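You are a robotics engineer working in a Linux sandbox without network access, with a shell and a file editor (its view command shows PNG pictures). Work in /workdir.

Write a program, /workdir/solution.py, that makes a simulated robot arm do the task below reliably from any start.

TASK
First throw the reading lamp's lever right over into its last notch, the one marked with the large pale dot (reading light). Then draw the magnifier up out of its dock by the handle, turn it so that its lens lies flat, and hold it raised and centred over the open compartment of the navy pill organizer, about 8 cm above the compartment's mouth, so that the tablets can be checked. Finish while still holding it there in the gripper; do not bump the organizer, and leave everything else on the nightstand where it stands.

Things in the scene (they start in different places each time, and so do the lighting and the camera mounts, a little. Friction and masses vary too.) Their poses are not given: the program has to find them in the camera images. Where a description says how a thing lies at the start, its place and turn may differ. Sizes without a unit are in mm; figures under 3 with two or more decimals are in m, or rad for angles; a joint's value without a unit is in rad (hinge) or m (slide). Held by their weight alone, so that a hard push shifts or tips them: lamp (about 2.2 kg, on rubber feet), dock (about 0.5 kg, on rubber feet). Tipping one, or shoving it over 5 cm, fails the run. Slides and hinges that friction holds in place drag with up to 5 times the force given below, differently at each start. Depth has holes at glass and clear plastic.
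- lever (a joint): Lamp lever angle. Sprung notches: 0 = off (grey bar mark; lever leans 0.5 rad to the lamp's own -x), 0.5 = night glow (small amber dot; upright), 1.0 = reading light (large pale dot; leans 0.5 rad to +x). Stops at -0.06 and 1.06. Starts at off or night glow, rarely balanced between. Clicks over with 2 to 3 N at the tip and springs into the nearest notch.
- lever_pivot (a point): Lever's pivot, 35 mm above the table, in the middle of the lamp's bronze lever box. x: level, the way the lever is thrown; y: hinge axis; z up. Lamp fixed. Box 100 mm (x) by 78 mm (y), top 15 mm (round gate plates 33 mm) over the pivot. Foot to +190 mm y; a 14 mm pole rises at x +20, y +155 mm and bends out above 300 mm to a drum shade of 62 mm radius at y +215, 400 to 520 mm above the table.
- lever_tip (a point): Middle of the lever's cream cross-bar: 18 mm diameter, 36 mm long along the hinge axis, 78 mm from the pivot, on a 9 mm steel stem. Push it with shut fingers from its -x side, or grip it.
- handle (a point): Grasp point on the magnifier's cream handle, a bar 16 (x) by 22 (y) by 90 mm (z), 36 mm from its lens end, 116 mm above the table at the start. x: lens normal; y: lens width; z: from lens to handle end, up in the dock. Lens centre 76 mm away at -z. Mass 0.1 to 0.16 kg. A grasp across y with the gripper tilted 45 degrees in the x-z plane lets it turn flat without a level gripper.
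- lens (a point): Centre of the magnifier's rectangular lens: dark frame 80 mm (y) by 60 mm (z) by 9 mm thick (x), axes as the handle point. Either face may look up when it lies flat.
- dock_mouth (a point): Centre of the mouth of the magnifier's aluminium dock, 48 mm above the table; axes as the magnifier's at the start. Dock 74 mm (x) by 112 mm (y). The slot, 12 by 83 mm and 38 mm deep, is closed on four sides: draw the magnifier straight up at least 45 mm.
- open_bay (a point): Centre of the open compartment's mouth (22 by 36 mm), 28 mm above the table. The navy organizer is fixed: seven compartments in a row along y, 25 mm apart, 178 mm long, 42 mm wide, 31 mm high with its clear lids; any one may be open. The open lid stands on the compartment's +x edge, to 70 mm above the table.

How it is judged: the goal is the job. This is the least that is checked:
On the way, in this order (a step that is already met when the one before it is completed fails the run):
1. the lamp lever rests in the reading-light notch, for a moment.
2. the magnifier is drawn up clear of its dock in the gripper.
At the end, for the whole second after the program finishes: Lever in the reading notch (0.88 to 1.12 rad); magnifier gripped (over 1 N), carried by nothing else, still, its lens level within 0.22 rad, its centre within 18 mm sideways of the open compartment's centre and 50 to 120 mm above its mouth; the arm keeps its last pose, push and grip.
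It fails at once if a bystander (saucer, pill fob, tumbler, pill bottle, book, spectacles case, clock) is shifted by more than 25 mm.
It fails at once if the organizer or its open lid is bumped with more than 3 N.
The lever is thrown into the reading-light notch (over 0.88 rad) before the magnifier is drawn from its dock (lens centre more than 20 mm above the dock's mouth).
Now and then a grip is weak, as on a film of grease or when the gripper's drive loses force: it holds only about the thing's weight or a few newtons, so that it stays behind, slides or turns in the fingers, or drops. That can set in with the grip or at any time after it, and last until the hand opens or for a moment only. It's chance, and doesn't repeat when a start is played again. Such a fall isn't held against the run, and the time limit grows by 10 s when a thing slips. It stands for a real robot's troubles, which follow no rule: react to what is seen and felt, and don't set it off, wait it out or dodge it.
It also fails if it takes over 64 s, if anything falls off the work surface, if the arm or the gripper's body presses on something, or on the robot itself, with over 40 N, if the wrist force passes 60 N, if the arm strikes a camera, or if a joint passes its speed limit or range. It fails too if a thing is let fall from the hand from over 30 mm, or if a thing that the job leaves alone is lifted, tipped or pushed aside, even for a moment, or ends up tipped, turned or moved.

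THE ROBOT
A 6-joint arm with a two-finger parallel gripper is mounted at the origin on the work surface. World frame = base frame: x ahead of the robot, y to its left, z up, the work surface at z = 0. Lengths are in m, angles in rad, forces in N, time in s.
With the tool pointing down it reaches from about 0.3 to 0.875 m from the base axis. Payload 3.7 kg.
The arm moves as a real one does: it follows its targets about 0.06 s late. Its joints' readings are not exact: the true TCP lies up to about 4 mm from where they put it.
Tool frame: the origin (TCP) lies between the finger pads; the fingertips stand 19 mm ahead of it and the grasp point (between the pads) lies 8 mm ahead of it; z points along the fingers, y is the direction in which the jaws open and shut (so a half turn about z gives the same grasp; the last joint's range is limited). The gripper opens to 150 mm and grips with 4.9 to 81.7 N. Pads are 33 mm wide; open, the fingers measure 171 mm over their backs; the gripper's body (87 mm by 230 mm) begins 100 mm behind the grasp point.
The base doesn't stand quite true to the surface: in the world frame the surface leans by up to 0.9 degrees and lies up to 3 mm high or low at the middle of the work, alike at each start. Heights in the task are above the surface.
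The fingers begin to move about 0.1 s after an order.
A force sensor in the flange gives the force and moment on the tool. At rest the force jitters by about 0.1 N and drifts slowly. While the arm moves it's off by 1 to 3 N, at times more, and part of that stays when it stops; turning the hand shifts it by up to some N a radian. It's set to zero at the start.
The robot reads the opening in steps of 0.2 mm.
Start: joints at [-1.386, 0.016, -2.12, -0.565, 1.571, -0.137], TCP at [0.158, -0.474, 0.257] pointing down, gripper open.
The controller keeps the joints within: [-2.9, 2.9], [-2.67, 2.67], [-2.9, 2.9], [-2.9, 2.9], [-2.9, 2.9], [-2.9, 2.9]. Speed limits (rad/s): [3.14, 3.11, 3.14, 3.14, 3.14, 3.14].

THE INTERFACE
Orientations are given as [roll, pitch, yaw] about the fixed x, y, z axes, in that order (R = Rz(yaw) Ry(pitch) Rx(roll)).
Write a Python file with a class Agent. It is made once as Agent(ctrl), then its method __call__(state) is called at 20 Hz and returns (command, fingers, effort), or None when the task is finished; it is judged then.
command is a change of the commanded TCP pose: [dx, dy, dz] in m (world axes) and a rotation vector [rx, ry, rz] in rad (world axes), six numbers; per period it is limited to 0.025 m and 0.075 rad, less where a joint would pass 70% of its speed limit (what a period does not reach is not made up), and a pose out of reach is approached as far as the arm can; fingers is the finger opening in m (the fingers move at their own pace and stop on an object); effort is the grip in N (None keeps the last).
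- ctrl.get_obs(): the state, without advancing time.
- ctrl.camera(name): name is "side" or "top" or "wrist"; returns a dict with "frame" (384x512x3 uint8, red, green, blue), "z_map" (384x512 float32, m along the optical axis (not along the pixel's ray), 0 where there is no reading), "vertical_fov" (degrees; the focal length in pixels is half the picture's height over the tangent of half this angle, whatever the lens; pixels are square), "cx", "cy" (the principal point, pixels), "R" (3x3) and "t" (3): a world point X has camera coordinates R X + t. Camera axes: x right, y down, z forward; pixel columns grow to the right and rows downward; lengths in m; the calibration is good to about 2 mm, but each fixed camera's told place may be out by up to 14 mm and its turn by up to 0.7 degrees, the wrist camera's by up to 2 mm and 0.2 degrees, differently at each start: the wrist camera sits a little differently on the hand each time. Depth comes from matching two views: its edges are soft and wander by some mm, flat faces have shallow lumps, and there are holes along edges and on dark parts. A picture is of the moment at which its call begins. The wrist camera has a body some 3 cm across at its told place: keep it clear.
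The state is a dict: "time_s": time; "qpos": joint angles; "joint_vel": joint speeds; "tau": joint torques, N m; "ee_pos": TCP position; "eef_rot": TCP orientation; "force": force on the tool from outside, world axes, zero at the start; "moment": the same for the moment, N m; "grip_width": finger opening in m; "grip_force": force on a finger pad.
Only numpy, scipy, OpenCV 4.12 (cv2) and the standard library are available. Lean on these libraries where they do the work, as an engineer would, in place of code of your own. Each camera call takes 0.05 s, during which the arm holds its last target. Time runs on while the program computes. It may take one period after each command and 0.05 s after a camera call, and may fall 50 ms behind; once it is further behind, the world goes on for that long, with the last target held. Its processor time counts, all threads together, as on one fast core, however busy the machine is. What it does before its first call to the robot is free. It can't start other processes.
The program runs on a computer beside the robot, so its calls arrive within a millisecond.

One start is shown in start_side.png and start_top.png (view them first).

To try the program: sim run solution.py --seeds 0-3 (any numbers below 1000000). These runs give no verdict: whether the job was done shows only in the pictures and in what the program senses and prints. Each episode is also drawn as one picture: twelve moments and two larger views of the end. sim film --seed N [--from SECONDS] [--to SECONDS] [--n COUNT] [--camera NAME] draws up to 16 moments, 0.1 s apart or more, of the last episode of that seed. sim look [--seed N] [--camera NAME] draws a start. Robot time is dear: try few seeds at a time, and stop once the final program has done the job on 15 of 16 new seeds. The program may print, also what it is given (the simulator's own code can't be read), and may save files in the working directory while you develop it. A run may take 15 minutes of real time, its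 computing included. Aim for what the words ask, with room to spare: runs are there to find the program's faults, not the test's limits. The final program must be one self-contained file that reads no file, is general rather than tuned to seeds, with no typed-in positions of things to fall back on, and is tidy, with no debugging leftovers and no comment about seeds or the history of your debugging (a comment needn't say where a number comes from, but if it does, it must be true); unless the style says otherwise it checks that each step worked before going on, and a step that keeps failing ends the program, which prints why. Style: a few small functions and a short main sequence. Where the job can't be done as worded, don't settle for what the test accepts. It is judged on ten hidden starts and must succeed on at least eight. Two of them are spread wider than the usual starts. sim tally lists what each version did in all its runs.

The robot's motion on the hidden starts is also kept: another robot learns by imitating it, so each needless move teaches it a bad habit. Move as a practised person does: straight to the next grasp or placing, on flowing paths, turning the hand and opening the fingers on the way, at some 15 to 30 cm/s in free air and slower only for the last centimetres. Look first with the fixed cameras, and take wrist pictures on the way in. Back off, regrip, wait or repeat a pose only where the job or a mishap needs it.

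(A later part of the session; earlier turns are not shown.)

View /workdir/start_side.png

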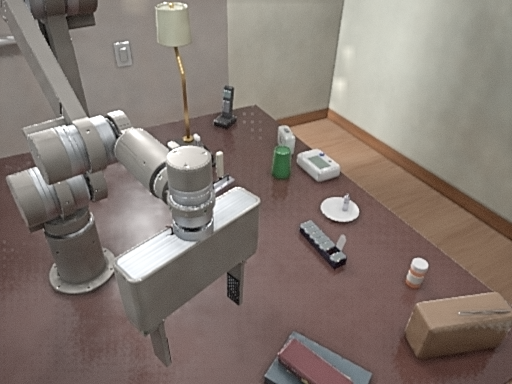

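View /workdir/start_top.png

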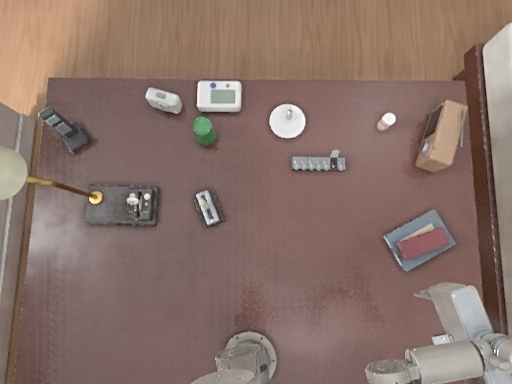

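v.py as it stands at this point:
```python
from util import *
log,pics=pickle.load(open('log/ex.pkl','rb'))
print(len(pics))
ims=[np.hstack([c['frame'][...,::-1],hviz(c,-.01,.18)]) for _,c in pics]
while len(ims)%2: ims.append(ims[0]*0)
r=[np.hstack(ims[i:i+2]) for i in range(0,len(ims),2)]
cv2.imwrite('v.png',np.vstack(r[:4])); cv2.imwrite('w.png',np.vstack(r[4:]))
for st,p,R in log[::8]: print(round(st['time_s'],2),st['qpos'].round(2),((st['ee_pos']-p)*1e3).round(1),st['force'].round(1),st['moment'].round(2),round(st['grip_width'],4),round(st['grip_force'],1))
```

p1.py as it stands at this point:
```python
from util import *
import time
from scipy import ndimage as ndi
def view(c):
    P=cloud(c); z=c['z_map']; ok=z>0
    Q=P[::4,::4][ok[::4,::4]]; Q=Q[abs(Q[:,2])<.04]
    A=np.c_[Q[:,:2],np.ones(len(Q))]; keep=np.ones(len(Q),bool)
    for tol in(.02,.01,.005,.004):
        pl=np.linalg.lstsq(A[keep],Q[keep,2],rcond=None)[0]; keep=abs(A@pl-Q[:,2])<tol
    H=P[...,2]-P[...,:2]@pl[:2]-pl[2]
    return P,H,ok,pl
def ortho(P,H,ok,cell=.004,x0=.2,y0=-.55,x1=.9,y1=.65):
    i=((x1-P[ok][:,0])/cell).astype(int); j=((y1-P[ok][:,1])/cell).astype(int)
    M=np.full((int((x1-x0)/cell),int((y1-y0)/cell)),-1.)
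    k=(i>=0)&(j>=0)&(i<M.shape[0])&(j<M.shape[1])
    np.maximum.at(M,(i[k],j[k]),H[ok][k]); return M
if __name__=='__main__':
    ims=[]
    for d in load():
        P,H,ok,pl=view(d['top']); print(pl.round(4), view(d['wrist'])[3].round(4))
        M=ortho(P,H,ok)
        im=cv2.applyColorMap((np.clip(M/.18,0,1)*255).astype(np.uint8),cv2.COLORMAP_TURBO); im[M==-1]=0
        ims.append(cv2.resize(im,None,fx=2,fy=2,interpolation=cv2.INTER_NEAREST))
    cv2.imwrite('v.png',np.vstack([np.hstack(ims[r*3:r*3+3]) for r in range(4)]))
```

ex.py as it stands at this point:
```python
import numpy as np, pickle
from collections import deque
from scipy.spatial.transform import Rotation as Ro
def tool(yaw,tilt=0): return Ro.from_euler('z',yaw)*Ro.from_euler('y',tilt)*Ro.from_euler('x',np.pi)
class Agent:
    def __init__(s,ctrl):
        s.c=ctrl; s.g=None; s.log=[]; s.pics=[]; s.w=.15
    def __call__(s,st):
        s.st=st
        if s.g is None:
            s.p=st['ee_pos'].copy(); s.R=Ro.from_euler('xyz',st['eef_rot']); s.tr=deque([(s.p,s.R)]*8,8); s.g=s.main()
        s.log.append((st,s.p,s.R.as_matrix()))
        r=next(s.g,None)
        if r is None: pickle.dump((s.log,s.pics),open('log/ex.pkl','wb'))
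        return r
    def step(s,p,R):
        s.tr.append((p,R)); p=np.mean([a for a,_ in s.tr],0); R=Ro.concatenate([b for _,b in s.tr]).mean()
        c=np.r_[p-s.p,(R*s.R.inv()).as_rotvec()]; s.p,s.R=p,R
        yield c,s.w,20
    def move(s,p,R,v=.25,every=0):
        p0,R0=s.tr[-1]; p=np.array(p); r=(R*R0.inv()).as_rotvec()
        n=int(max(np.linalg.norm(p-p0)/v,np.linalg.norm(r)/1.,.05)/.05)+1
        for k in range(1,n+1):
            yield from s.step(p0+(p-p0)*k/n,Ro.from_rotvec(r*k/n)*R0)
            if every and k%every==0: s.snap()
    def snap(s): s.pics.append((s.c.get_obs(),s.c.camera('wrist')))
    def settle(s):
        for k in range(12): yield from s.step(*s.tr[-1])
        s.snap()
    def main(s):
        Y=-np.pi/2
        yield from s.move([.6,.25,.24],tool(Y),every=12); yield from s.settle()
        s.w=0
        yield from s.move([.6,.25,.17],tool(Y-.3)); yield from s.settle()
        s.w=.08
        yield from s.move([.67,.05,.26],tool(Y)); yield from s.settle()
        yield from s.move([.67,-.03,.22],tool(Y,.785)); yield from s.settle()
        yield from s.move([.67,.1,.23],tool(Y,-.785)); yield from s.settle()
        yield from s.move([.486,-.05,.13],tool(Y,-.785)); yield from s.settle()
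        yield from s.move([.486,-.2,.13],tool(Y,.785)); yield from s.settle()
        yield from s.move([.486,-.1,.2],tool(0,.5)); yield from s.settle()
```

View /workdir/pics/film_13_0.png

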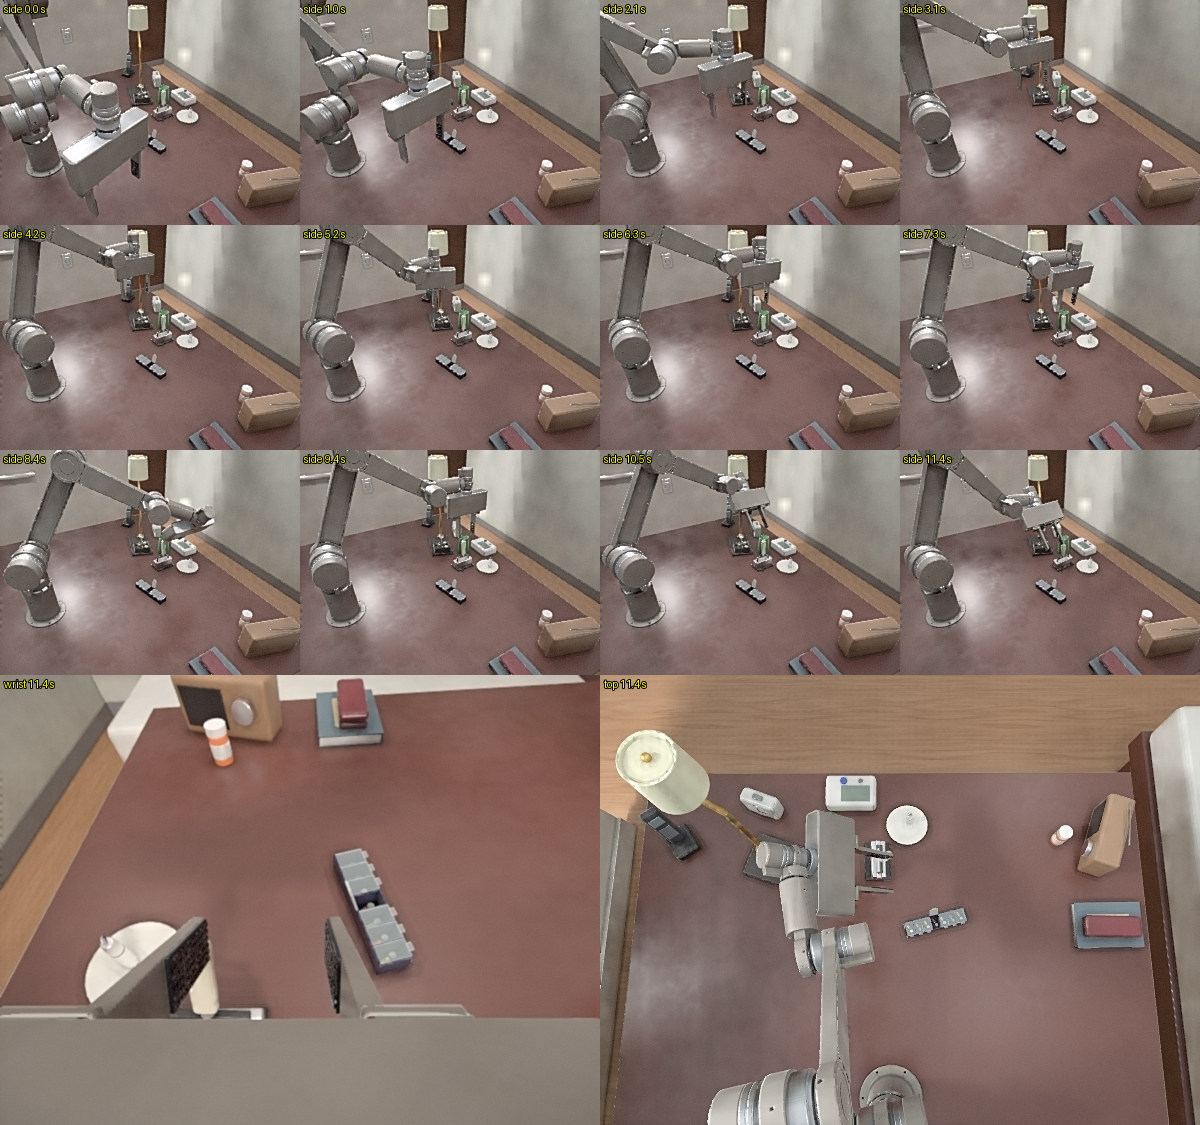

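```bash
cd /workdir; sed -i 's|        yield from s.move(\[.486,-.05,.13\],tool(Y,-.785)); yield from s.settle()|        yield from s.move([.486,.0,.23],tool(Y,-.785))\n&|' ex.py; sed -i 's|        yield from s.move(\[.486,-.1,.2\],tool(0,.5)); yield from s.settle()|        yield from s.move([.486,-.1,.25],tool(-.5,.3)); yield from s.settle()|' ex.py;  sim run ex.py --seeds 0 && python3 v.py
```

```text
seed 0: ran (17.95 s)
  peaks (forces smoothed over 0.04 s; joint_speed as a share of its limit): {'wrist_N': 2.72, 'joint_speed': 0.44}
seed 0 drawn, picture: /workdir/pics/film_14_0.png
1 run
13
0.0 [-1.39  0.02 -2.12 -0.56  1.57 -0.14] [0. 0. 0.] [0. 0. 0.] [-0. -0.  0.] 0.1499 0.0
0.4 [-1.32 -0.05 -2.19 -0.57  1.57 -0.06] [ -6.7 -10.8   0.4] [-1.5 -0.9  0.7] [-0.07  0.03 -0.  ] 0.1499 0.0
0.85 [-1.15 -0.18 -2.3  -0.55  1.57  0.15] [ -6.7 -11.7   0.9] [ 0.5 -1.6 -0. ] [-0.01 -0.03 -0.02] 0.1499 0.0
1.25 [-0.93 -0.27 -2.37 -0.53  1.57  0.41] [ -6.4 -11.2   1.2] [ 0.1 -0.5  0. ] [-0.04 -0.01  0.01] 0.1499 0.0
1.7 [-0.67 -0.29 -2.39 -0.53  1.57  0.71] [ -7.  -10.8   1.2] [ 0.7 -0.7 -0.1] [-0.01 -0.01 -0.01] 0.1499 0.0
2.15 [-0.42 -0.24 -2.36 -0.56  1.57  1.  ] [ -7.7 -11.4   0.9] [ 0.4  0.2 -0.7] [-0.02 -0.02 -0.  ] 0.1499 0.0
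2.55 [-0.18 -0.12 -2.28 -0.59  1.57  1.27] [ -7.6 -10.9   0.8] [ 1.4 -0.9 -0.3] [-0.02 -0.04 -0.01] 0.1499 0.0
3.0 [ 0.01  0.03 -2.15 -0.61  1.57  1.5 ] [ -7.5 -11.4   0.8] [ 1.1 -2.8  0.2] [-0.02 -0.05 -0.01] 0.1499 0.0
3.45 [ 0.16  0.19 -1.97 -0.59  1.57  1.69] [ -7.3 -12.4   1.6] [ 1.6 -1.1  1.2] [-0.03 -0.08 -0.  ] 0.1499 0.0
3.85 [ 0.27  0.34 -1.76 -0.54  1.57  1.84] [-3.2 -5.9  1. ] [ 3.2 -0.9  0.1] [ 0.02 -0.12 -0.01] 0.1499 0.0
4.25 [ 0.29  0.37 -1.72 -0.52  1.57  1.86] [ 0.  -0.4  0.4] [ 2.5 -0.8 -0.1] [-0.01 -0.08 -0.01] 0.1499 0.0
4.7 [ 0.29  0.42 -1.78 -0.62  1.57  2.01] [ 0.3 -0.2 10.8] [ 3.5 -2.6  1.1] [-0.04 -0.14  0.01] 0.1046 0.0
5.1 [ 0.29  0.47 -1.82 -0.72  1.57  2.16] [-0.6 -0.4 -0.8] [ 4.7 -2.6  0.4] [-0.08 -0.18 -0.  ] 0.0339 0.0
5.55 [ 0.27  0.46 -1.82 -0.71  1.57  2.12] [-2.7  7.4 -3.1] [ 4.2 -0.9  0.6] [-0.   -0.11  0.01] 0.0197 0.0
5.95 [ 0.14  0.41 -1.77 -0.61  1.57  1.88] [-3.4 10.6 -3.9] [ 5.3 -1.4  0.5] [-0.02 -0.11  0.01] 0.079 0.0
6.35 [ 0.01  0.39 -1.66 -0.49  1.57  1.63] [-2.3  7.6 -2.4] [ 2.6 -1.7  0.9] [-0.09 -0.11  0.  ] 0.0801 0.0
6.75 [-0.03  0.4  -1.62 -0.44  1.57  1.54] [ 0.4 -0.7  1.5] [ 2.7 -0.3 -0.1] [-0.01 -0.08 -0.  ] 0.0801 0.0
7.2 [-0.07  0.4  -1.63 -0.45  1.66  1.49] [-0.5  6.   2.1] [2.4 0.6 1.1] [-0.04 -0.1  -0.  ] 0.0801 0.0
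7.6 [-0.27  0.44 -1.63 -0.36  2.02  1.27] [-0.9  5.6  2.2] [ 2.8 -0.7  3.2] [-0.48 -0.13 -0.06] 0.0801 0.0
8.0 [-0.4   0.53 -1.53 -0.13  2.26  1.05] [-0.5  0.4 -0.6] [ 2.1 -2.7  5.5] [-0.78 -0.12 -0.07] 0.0801 0.0
8.45 [-0.4   0.53 -1.52 -0.12  2.27  1.03] [-0.  -1.4 -0.2] [ 2.2 -2.8  5.9] [-0.76 -0.12 -0.07] 0.0801 0.0
8.85 [-0.3   0.47 -1.63 -0.36  2.06  1.23] [-0.3 -4.9 -0.3] [ 1.8 -1.5  3.1] [-0.54 -0.12 -0.06] 0.0801 0.0
9.25 [-0.11  0.43 -1.68 -0.53  1.69  1.46] [-0.3 -4.1  0.3] [ 2.7 -1.4  1.2] [-0.18 -0.09 -0.01] 0.0801 0.0
9.65 [ 0.09  0.46 -1.65 -0.51  1.3   1.66] [-0.3 -3.9  1.6] [ 3.3 -3.  -1.8] [ 0.25 -0.03  0.02] 0.0801 0.0
10.05 [ 0.26  0.54 -1.53 -0.31  0.94  1.89] [-0.4 -2.2  1.2] [ 2.5 -1.6 -5.4] [ 0.78 -0.02  0.02] 0.0801 0.0
10.45 [ 0.31  0.58 -1.46 -0.18  0.83  1.99] [-0.   1.   0.8] [ 2.5 -3.8 -5.9] [0.86 0.01 0.03] 0.0801 0.0
10.9 [ 0.3   0.54 -1.55 -0.22  0.83  1.98] [ 8.3  4.4 -1.2] [ 4.6 -3.9 -6. ] [ 0.9  -0.06  0.09] 0.0801 0.0
11.3 [ 0.27  0.35 -1.88 -0.39  0.82  1.94] [10.3  5.6 -0.6] [ 2.3 -4.5 -4.9] [ 0.86 -0.02  0.05] 0.0801 0.0
11.7 [ 0.22  0.21 -2.17 -0.6   0.81  1.88] [4.  5.8 8.7] [ 2.  -4.4 -4.8] [0.86 0.02 0.01] 0.0801 0.0
12.1 [ 0.14  0.4  -2.34 -1.02  0.8   1.77] [-1.6  2.2  5.1] [ 2.5 -4.2 -6.7] [ 0.88 -0.    0.03] 0.0801 0.0
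12.5 [ 0.13  0.45 -2.36 -1.11  0.79  1.75] [-0.5 -0.6  0.2] [ 2.9 -3.5 -5.3] [ 0.85 -0.01  0.04] 0.0801 0.0
12.95 [ 0.03  0.42 -2.39 -1.22  0.96  1.6 ] [0.5 6.1 0. ] [ 2.5 -2.6 -4.1] [ 0.73 -0.01  0.02] 0.0801 0.0
13.35 [-0.24  0.33 -2.38 -1.2   1.35  1.33] [-0.   5.   0.7] [ 3.7 -0.9 -1.3] [ 0.24 -0.05  0.03] 0.0801 0.0
13.75 [-0.5   0.29 -2.25 -0.9   1.72  1.07] [0.1 4.6 1.2] [2.5 0.1 1.6] [-0.18 -0.11 -0.02] 0.0801 0.0
14.15 [-0.69  0.37 -2.   -0.42  1.99  0.79] [0.4 4.1 2.1] [2.4 0.2 4.3] [-0.55 -0.13 -0.04] 0.0801 0.0
14.55 [-0.78  0.47 -1.79 -0.09  2.1   0.62] [ 0.8 -1.9  0.9] [ 2.4 -2.8  5.5] [-0.77 -0.12 -0.07] 0.0801 0.0
15.0 [-0.77  0.47 -1.79 -0.08  2.08  0.61] [-1.2 -1.8 -3.5] [ 1.6 -3.2  4.4] [-0.79 -0.1  -0.06] 0.0801 0.0
15.4 [-0.65  0.38 -1.77 -0.05  1.94  0.46] [ 0.3 -4.  -4.4] [ 0.1 -1.5  5.4] [-0.58 -0.19 -0.  ] 0.0801 0.0
15.8 [-0.52  0.27 -1.78 -0.05  1.78  0.3 ] [ 0.3 -3.8 -3.9] [-3.  -0.   3.5] [-0.39 -0.18  0.06] 0.0801 0.0
16.2 [-0.38  0.16 -1.81 -0.09  1.64  0.16] [ 0.4 -1.  -0.8] [-6.3 -1.3  2. ] [-0.14 -0.07  0.07] 0.0801 0.0
16.6 [-0.36  0.15 -1.82 -0.1   1.61  0.13] [0.1 0.1 0.7] [-6.7 -1.4  2.1] [-0.17 -0.07  0.08] 0.0801 0.0
```

View /workdir/v.png

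View /workdir/w.png

```bash
cd /workdir; cat > kin.py <<'E'
import pickle,numpy as np
from scipy.spatial.transform import Rotation as Ro
log,pics=pickle.load(open('log/ex.pkl','rb'))
Q=np.array([s['qpos'] for s,_,_ in log]);P=np.array([s['ee_pos'] for s,_,_ in log]);E=Ro.from_euler('xyz',[s['eef_rot'] for s,_,_ in log])
def fr(q):
    R1=Ro.from_euler('z',q[0]);R2=R1*Ro.from_euler('y',q[1]);R3=R2*Ro.from_euler('y',-q[2]);R4=R3*Ro.from_euler('y',q[3]-np.pi/2)
    R5=R4*Ro.from_euler('x',q[4]-np.pi/2);R6=R5*Ro.from_euler('z',-q[5])*Ro.from_euler('x',np.pi)
    return R1,R2,R3,R4,R5,R6
print(max((fr(q)[5]*e.inv()).magnitude() for q,e in zip(Q,E)))
A=[]
for q in Q:
    R1,R2,R3,R4,R5,R6=fr(q)
    A.append(np.c_[[0,0,1],R1.apply([1,0,0]),R1.apply([0,1,0]),R2.apply([0,0,1]),R2.apply([1,0,0]),R3.apply([0,0,1]),R3.apply([1,0,0]),R4.apply([1,0,0]),R4.apply([0,0,1]),R6.apply([0,0,1])])
A=np.vstack(A);x=np.linalg.lstsq(A,P.ravel(),rcond=None)[0];print(x.round(4),abs(A@x-P.ravel()).max())
for st,c in pics:
    R=Ro.from_euler('xyz',st['eef_rot']).as_matrix(); print(st['time_s'],(R.T@(-c['R'].T@c['t']-st['ee_pos'])).round(4))
E
python3 kin.py
```

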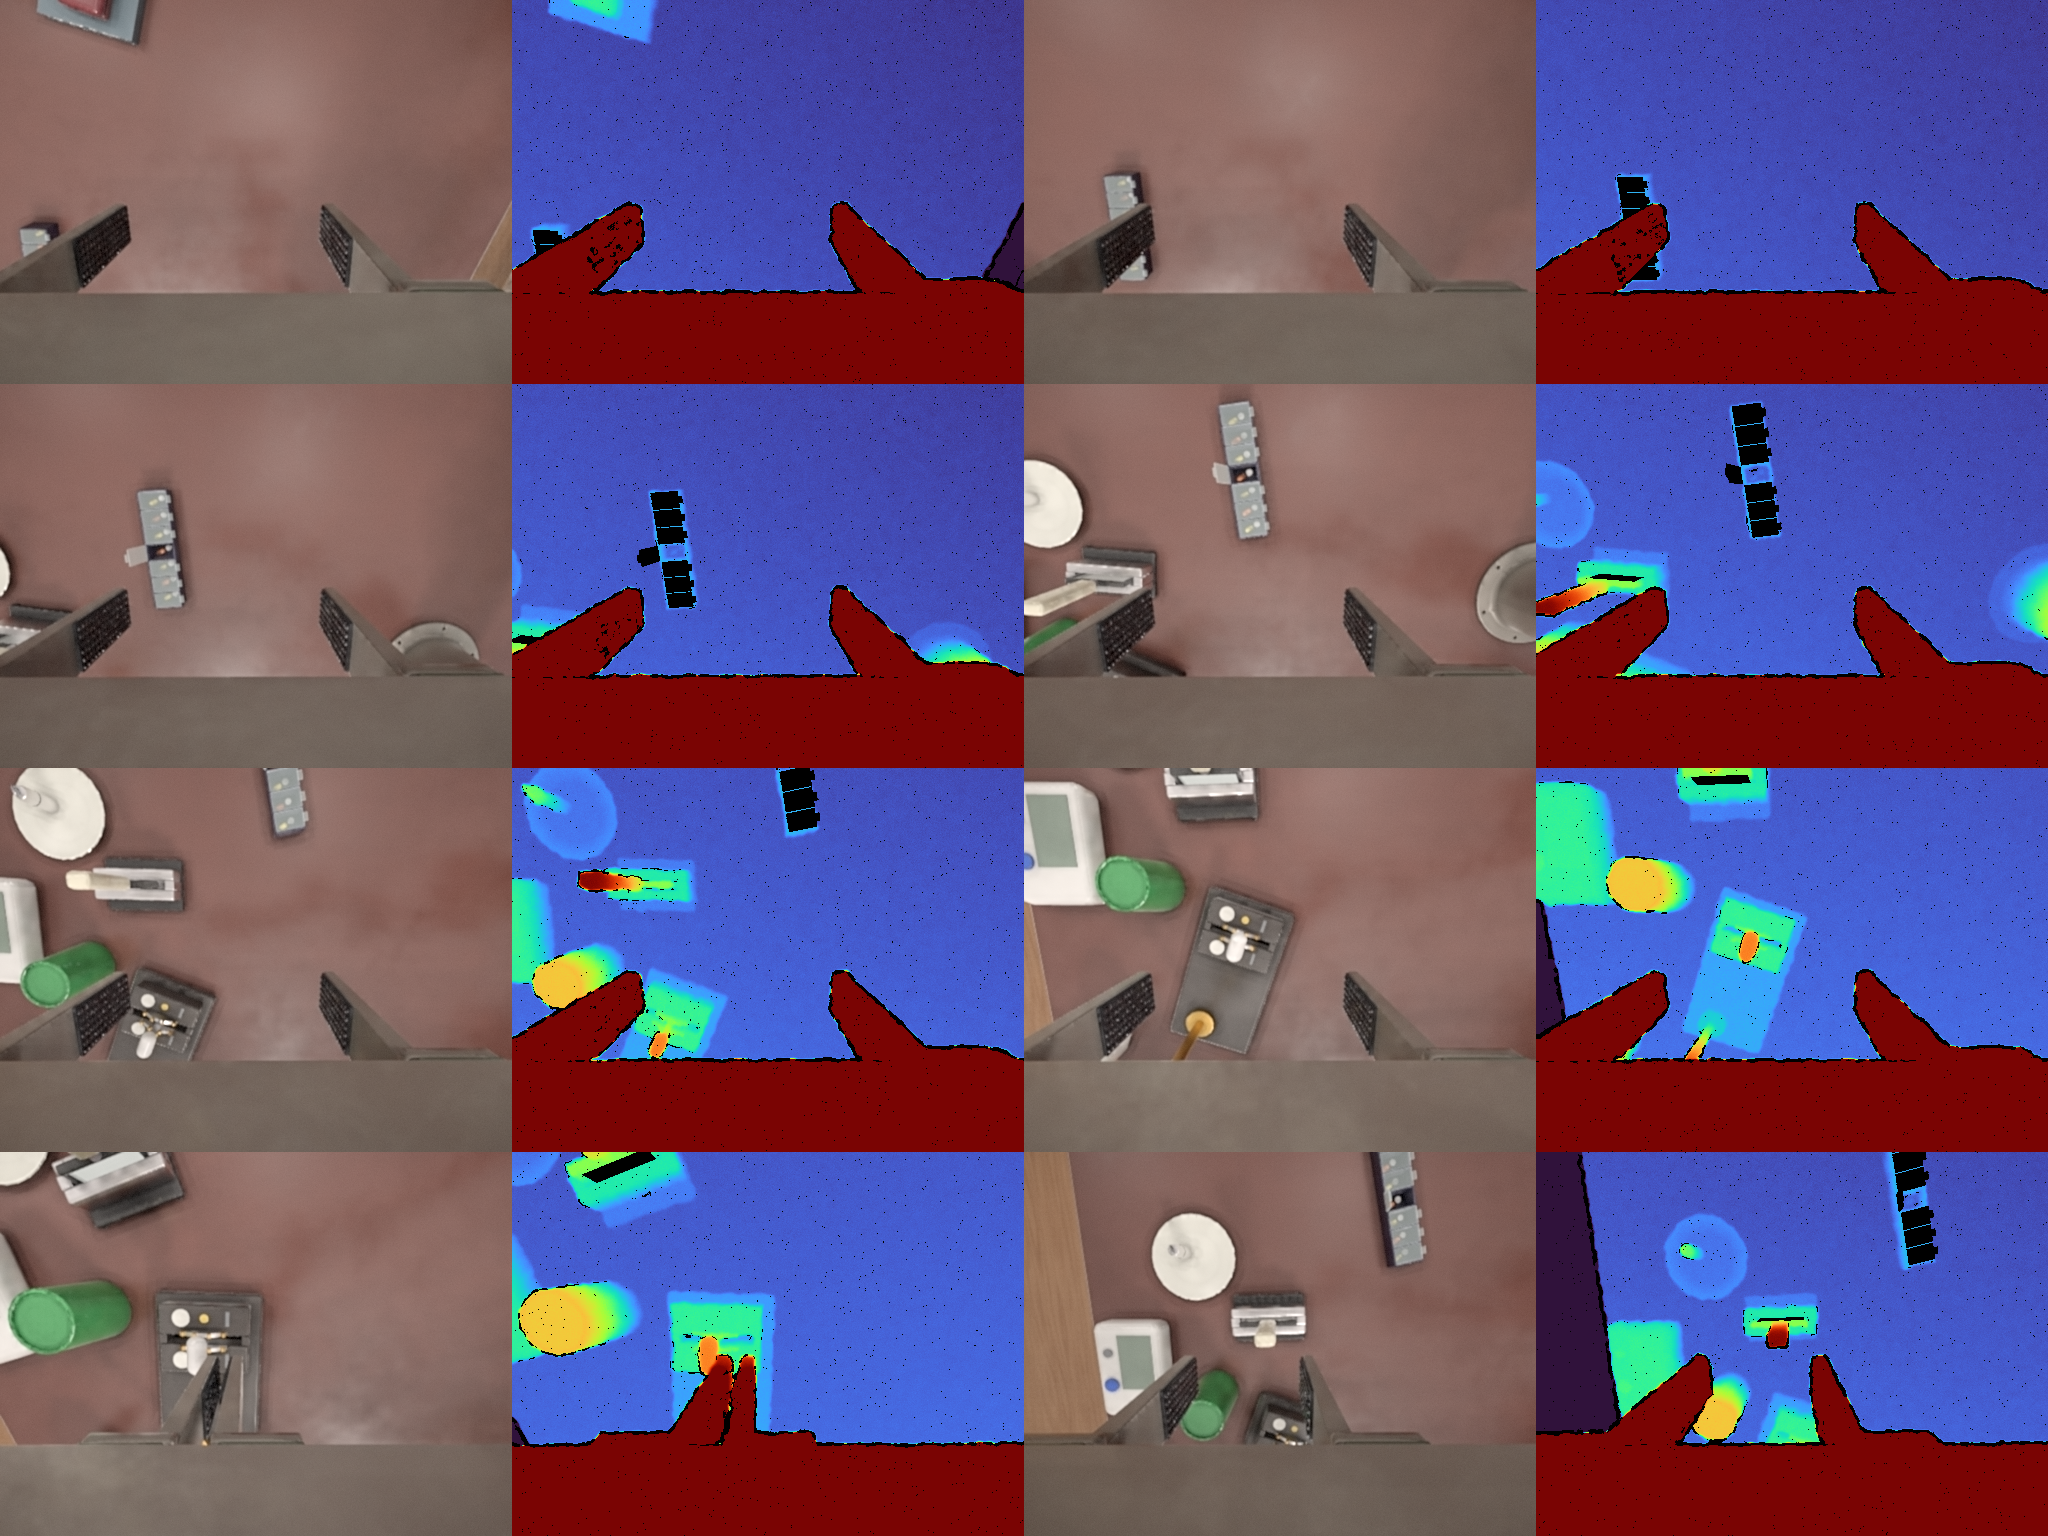

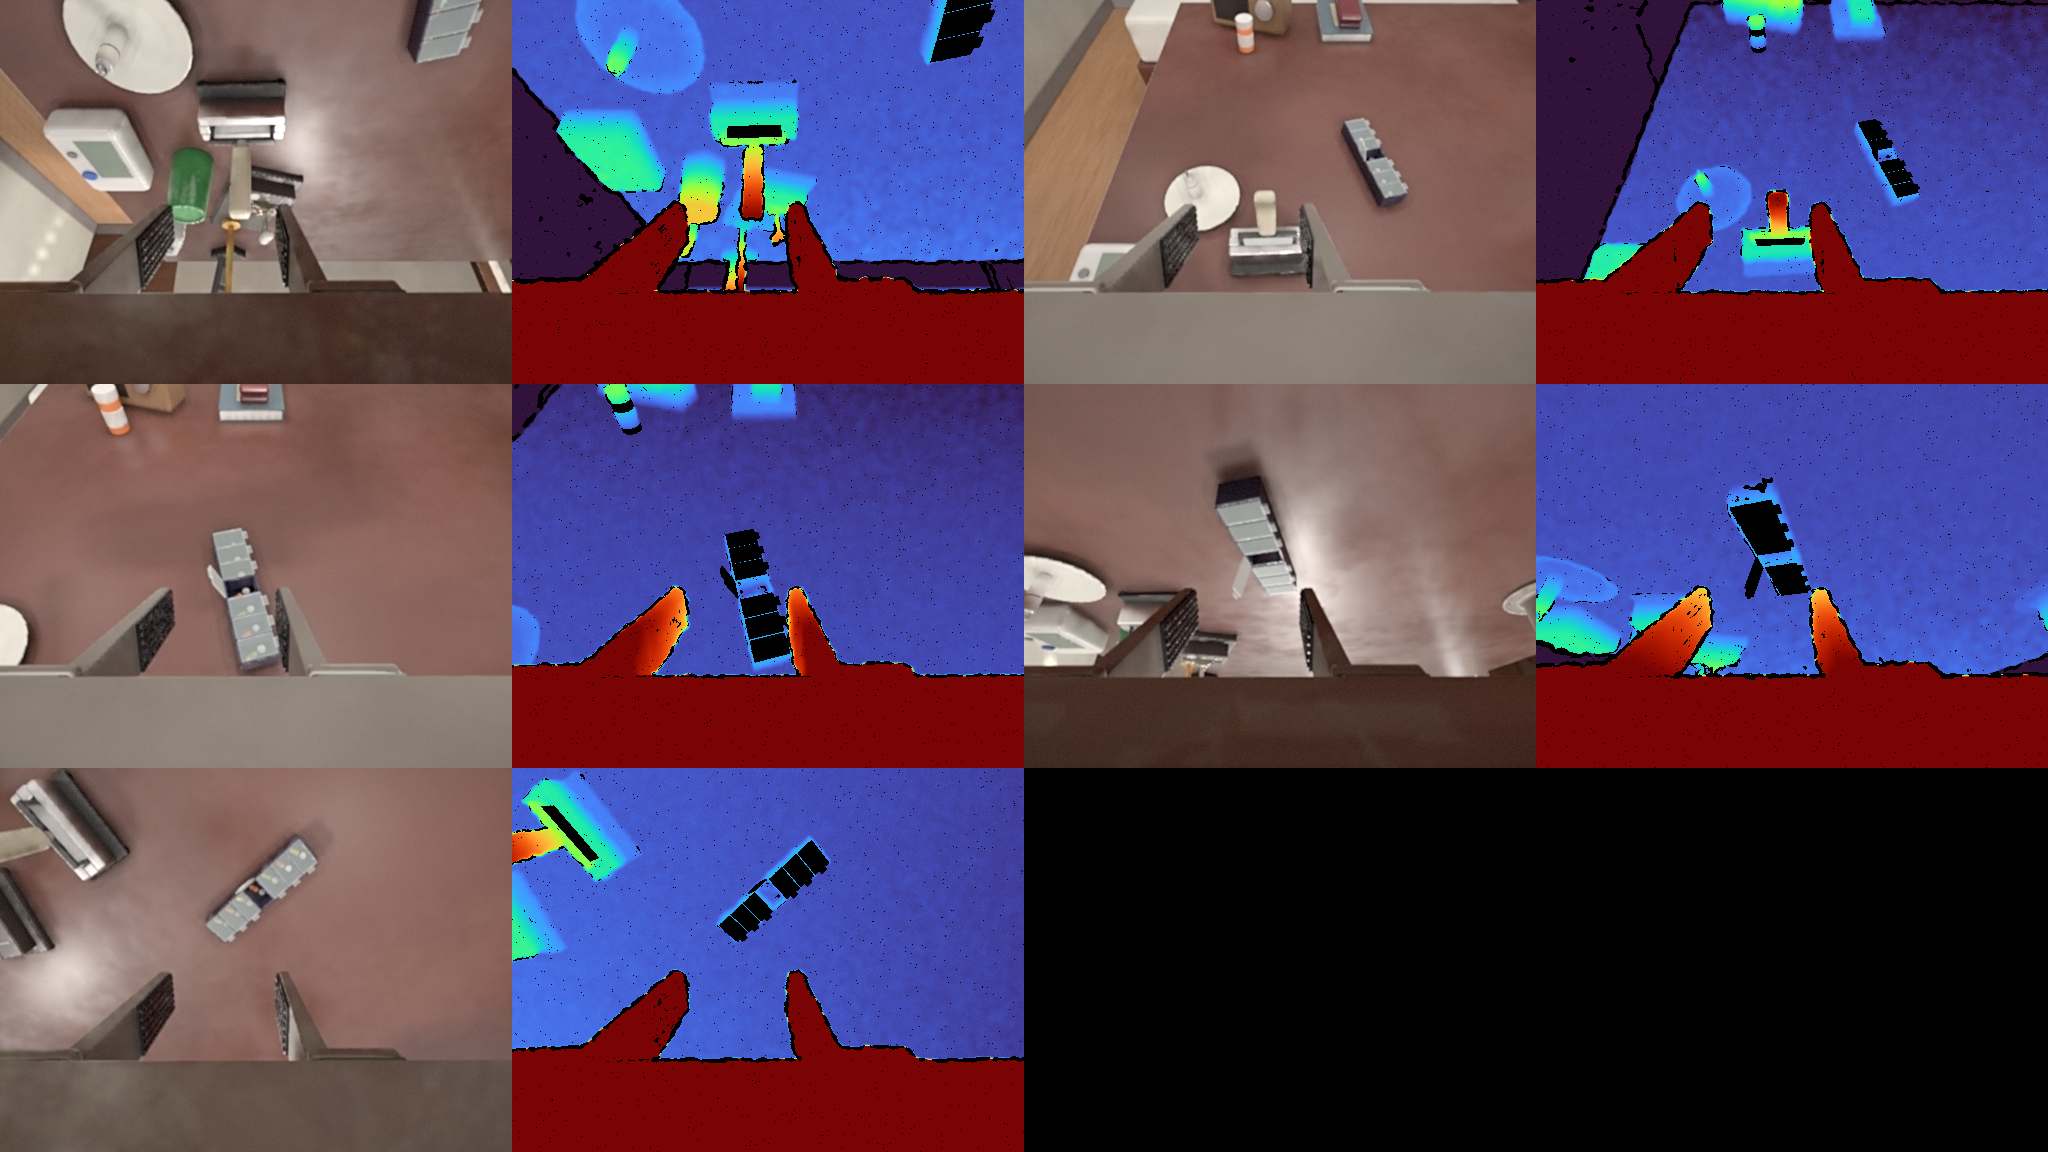

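```text
9.599778530722948e-16
[ 0.2746  0.      0.0682  0.4156 -0.      0.3268 -0.      0.2126  0.
  0.2578] 8.881784197001252e-16
0.6 [ 0.0782  0.0243 -0.1878]
1.25 [ 0.0781  0.0243 -0.1878]
1.9 [ 0.0781  0.0243 -0.1878]
2.55 [ 0.0781  0.0243 -0.1878]
3.2 [ 0.0782  0.0243 -0.1878]
4.25 [ 0.0781  0.0243 -0.1878]
5.25 [ 0.0782  0.0243 -0.1878]
6.85 [ 0.0782  0.0243 -0.1878]
8.3 [ 0.0782  0.0243 -0.1878]
10.55 [ 0.0781  0.0243 -0.1878]
12.5 [ 0.0781  0.0243 -0.1878]
14.75 [ 0.0782  0.0243 -0.1878]
16.6 [ 0.0781  0.0243 -0.1878]
```

```bash
cd /workdir; python3 -c "import matplotlib; print(matplotlib.__version__)"; cat > v2.py <<'E'
from p1 import *
from scipy.spatial.transform import Rotation as Ro
log,pics=pickle.load(open('log/ex.pkl','rb'))
def plot(Q,C,ax,lim,s=4):
    W=int(lim*2*1000*s); im=np.full((W,W,3),255,np.uint8)
    for g in np.arange(-lim,lim,.01):
        k=int(round((g+lim)*1000*s)); c=(0,0,255) if abs(g)<1e-6 else (170,170,170) if abs(g/.05-round(g/.05))<1e-6 else (230,230,230); im[k]=c; im[:,k]=c
    u=((Q[:,ax[0]]+lim)*1000*s).astype(int); v=((lim-Q[:,ax[1]])*1000*s).astype(int)
    for a,b,c in zip(u,v,C): cv2.circle(im,(int(a),int(b)),1,tuple(int(x) for x in c),-1)
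    return im
if __name__=='__main__':
  cols=[(255,0,0),(0,160,0),(0,0,255),(0,0,0),(200,0,200)]
  rows=[]
  for ids,c0,yaw,lim in(([4,7,8,9],(.672,.04,.08),0,.1),([5,6],(.645,.29,.05),-.3,.15)):
    Q=[];C=[]
    for k,i in enumerate(ids):
        P,H,ok,pl=view(pics[i][1]); print(i,pl); q=np.c_[P[ok][:,:2],H[ok]]
        q=Ro.from_euler('z',-yaw).apply(q-c0); m=(abs(q[:,0])<.075)&(abs(q[:,1])<(lim if lim>.1 else .05))&(q[:,2]<.1)&(H[ok]>.005)
        Q.append(q[m]); C+= [cols[k]]*m.sum()
    Q=np.vstack(Q); rows.append(np.hstack([plot(Q,C,a,lim,.3/lim) for a in((0,1),(0,2),(1,2))]))
  st,c=pics[6]; P=cloud(c)[c['z_map']>0]; q=Ro.from_euler('xyz',st['eef_rot']).inv().apply(P-st['ee_pos']); q=q[q[:,2]<.03];print(st['grip_width'])
  rows.append(np.hstack([plot(q+[0,0,.05],[(0,0,0)]*len(q),a,.1,3) for a in((0,1),(0,2),(1,2))]))
  cv2.imwrite('v.png',np.vstack(rows))
E
python3 v2.py
```

View /workdir/v.png

```text
4 [0.00451209 0.01525621 0.00640015]
7 [0.00431783 0.01491186 0.00620344]
8 [0.0029441  0.0139226  0.00697466]
9 [0.0033341  0.01629827 0.00483089]
5 [0.0036506  0.01589634 0.00618115]
6 [0.00357358 0.01449522 0.00591018]
0.007378
Traceback (most recent call last):
  File "<string>", line 1, in <module>
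    import matplotlib; print(matplotlib.__version__)
    ^^^^^^^^^^^^^^^^^
ModuleNotFoundError: No module named 'matplotlib'
Traceback (most recent call last):
  File "/workdir/v2.py", line 23, in <module>
    cv2.imwrite('v.png',np.vstack(rows))
                        ~~~~~~~~~^^^^^^
ValueError: all the input array dimensions except for the concatenation axis must match exactly, but along dimension 1, the array at index 0 has size 1797 and the array at index 1 has size 1800
```

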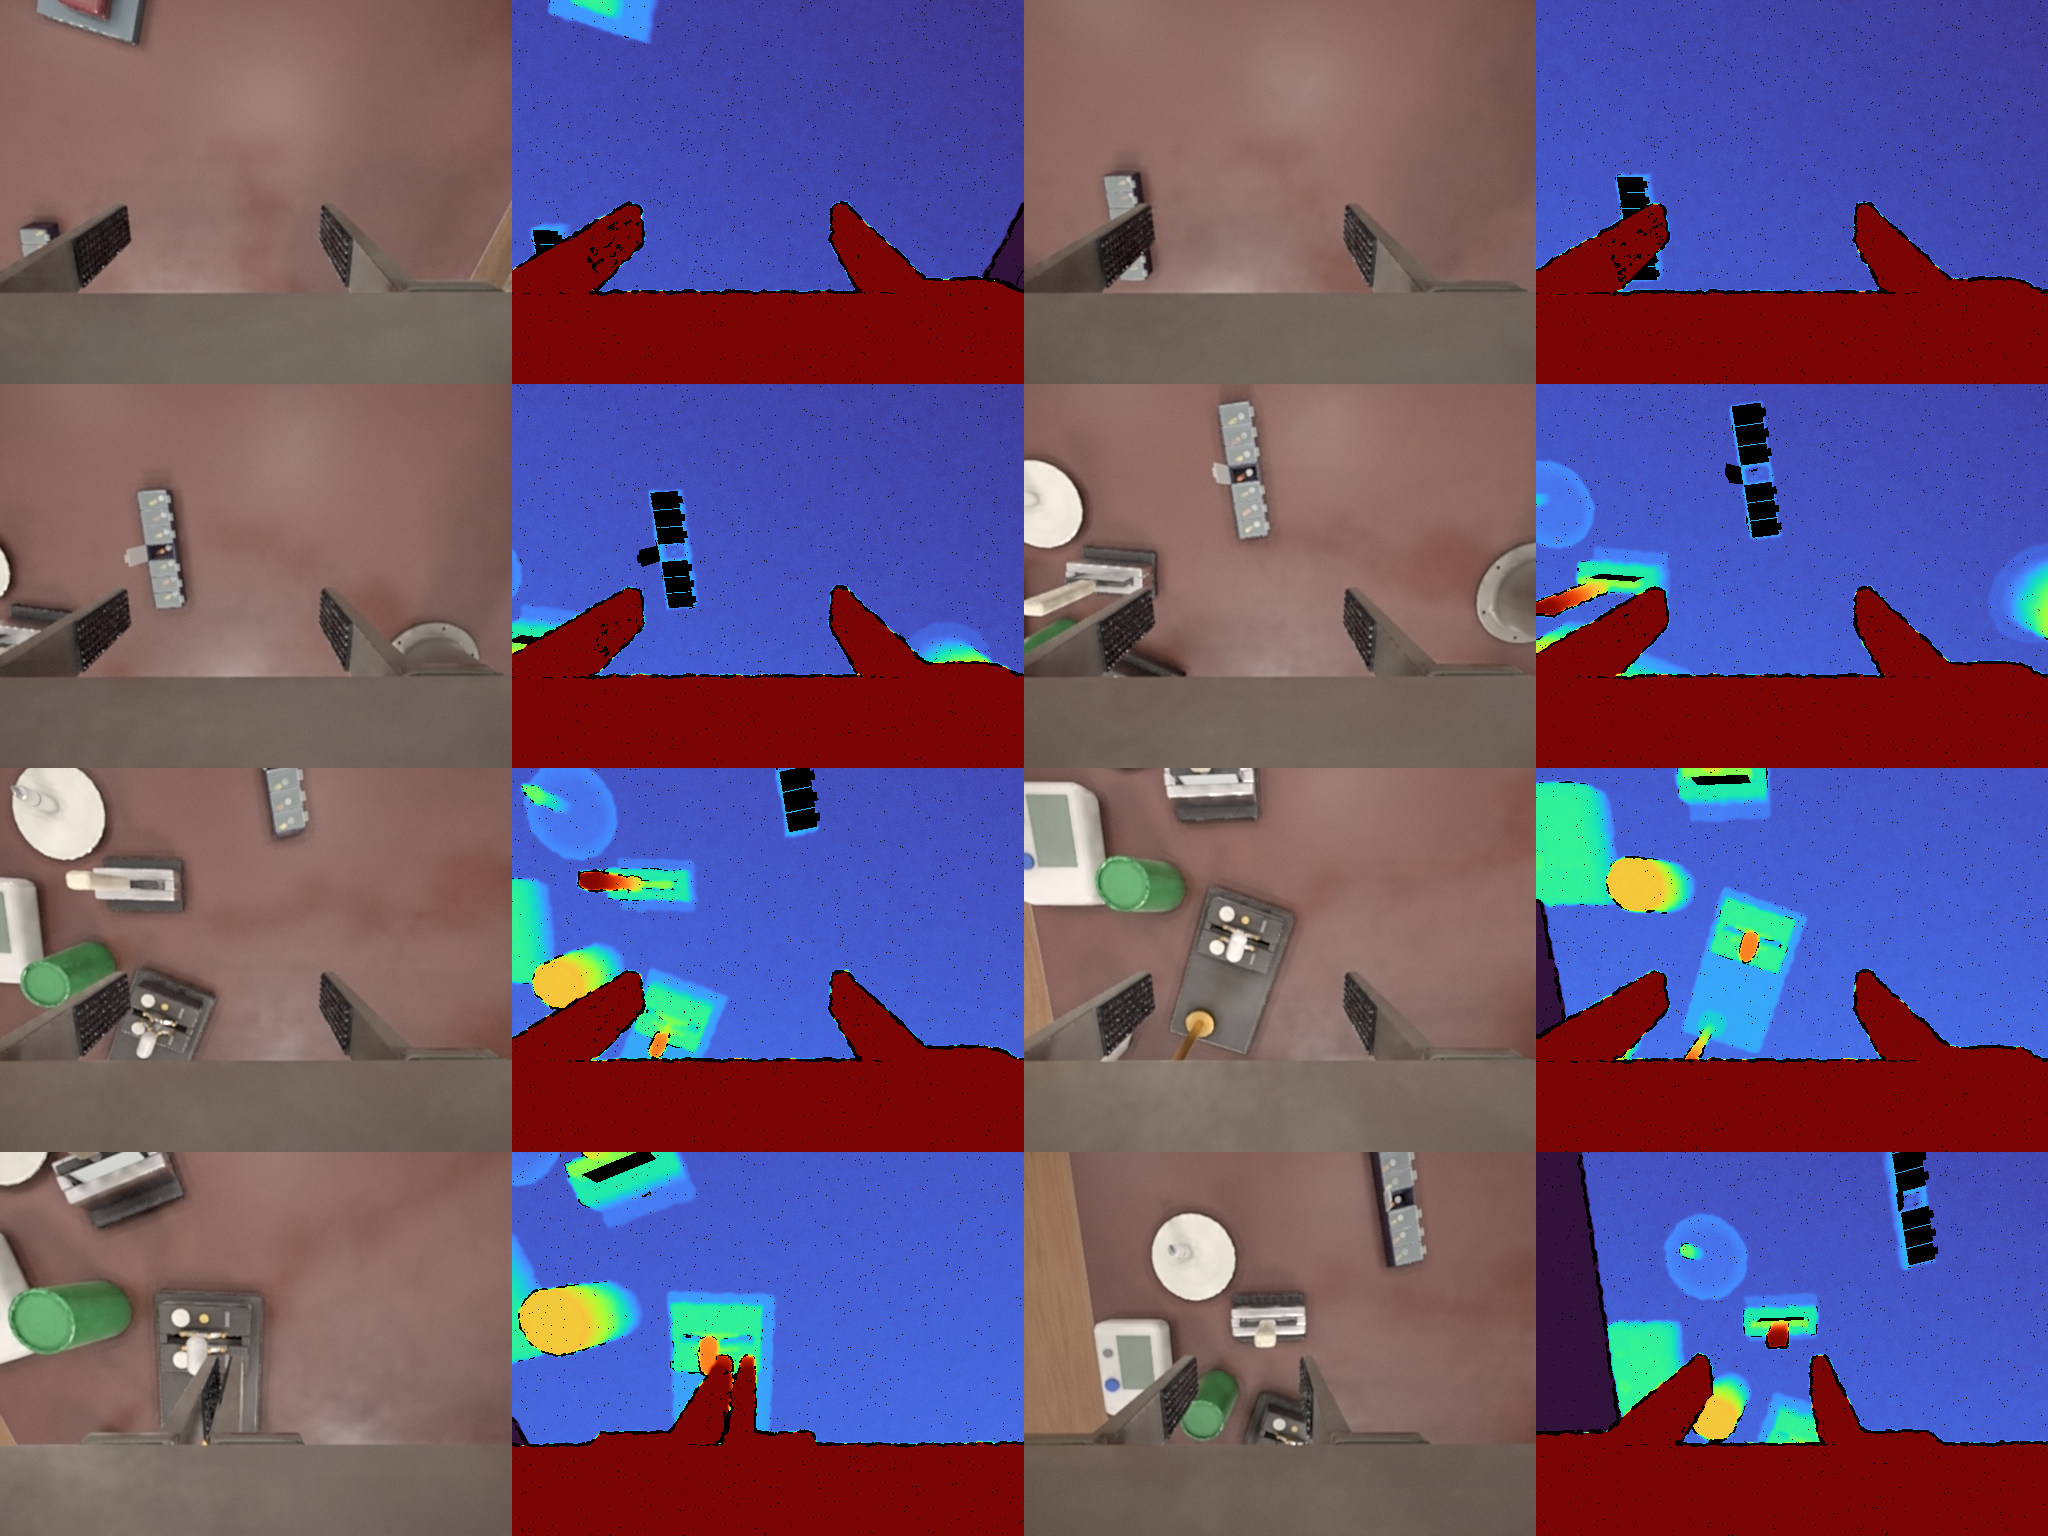

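```bash
cd /workdir; sed -i 's/W=int(lim\*2\*1000\*s)/W=round(lim*2*1000*s)/' v2.py; python3 v2.py >/dev/null
```

View /workdir/v.png

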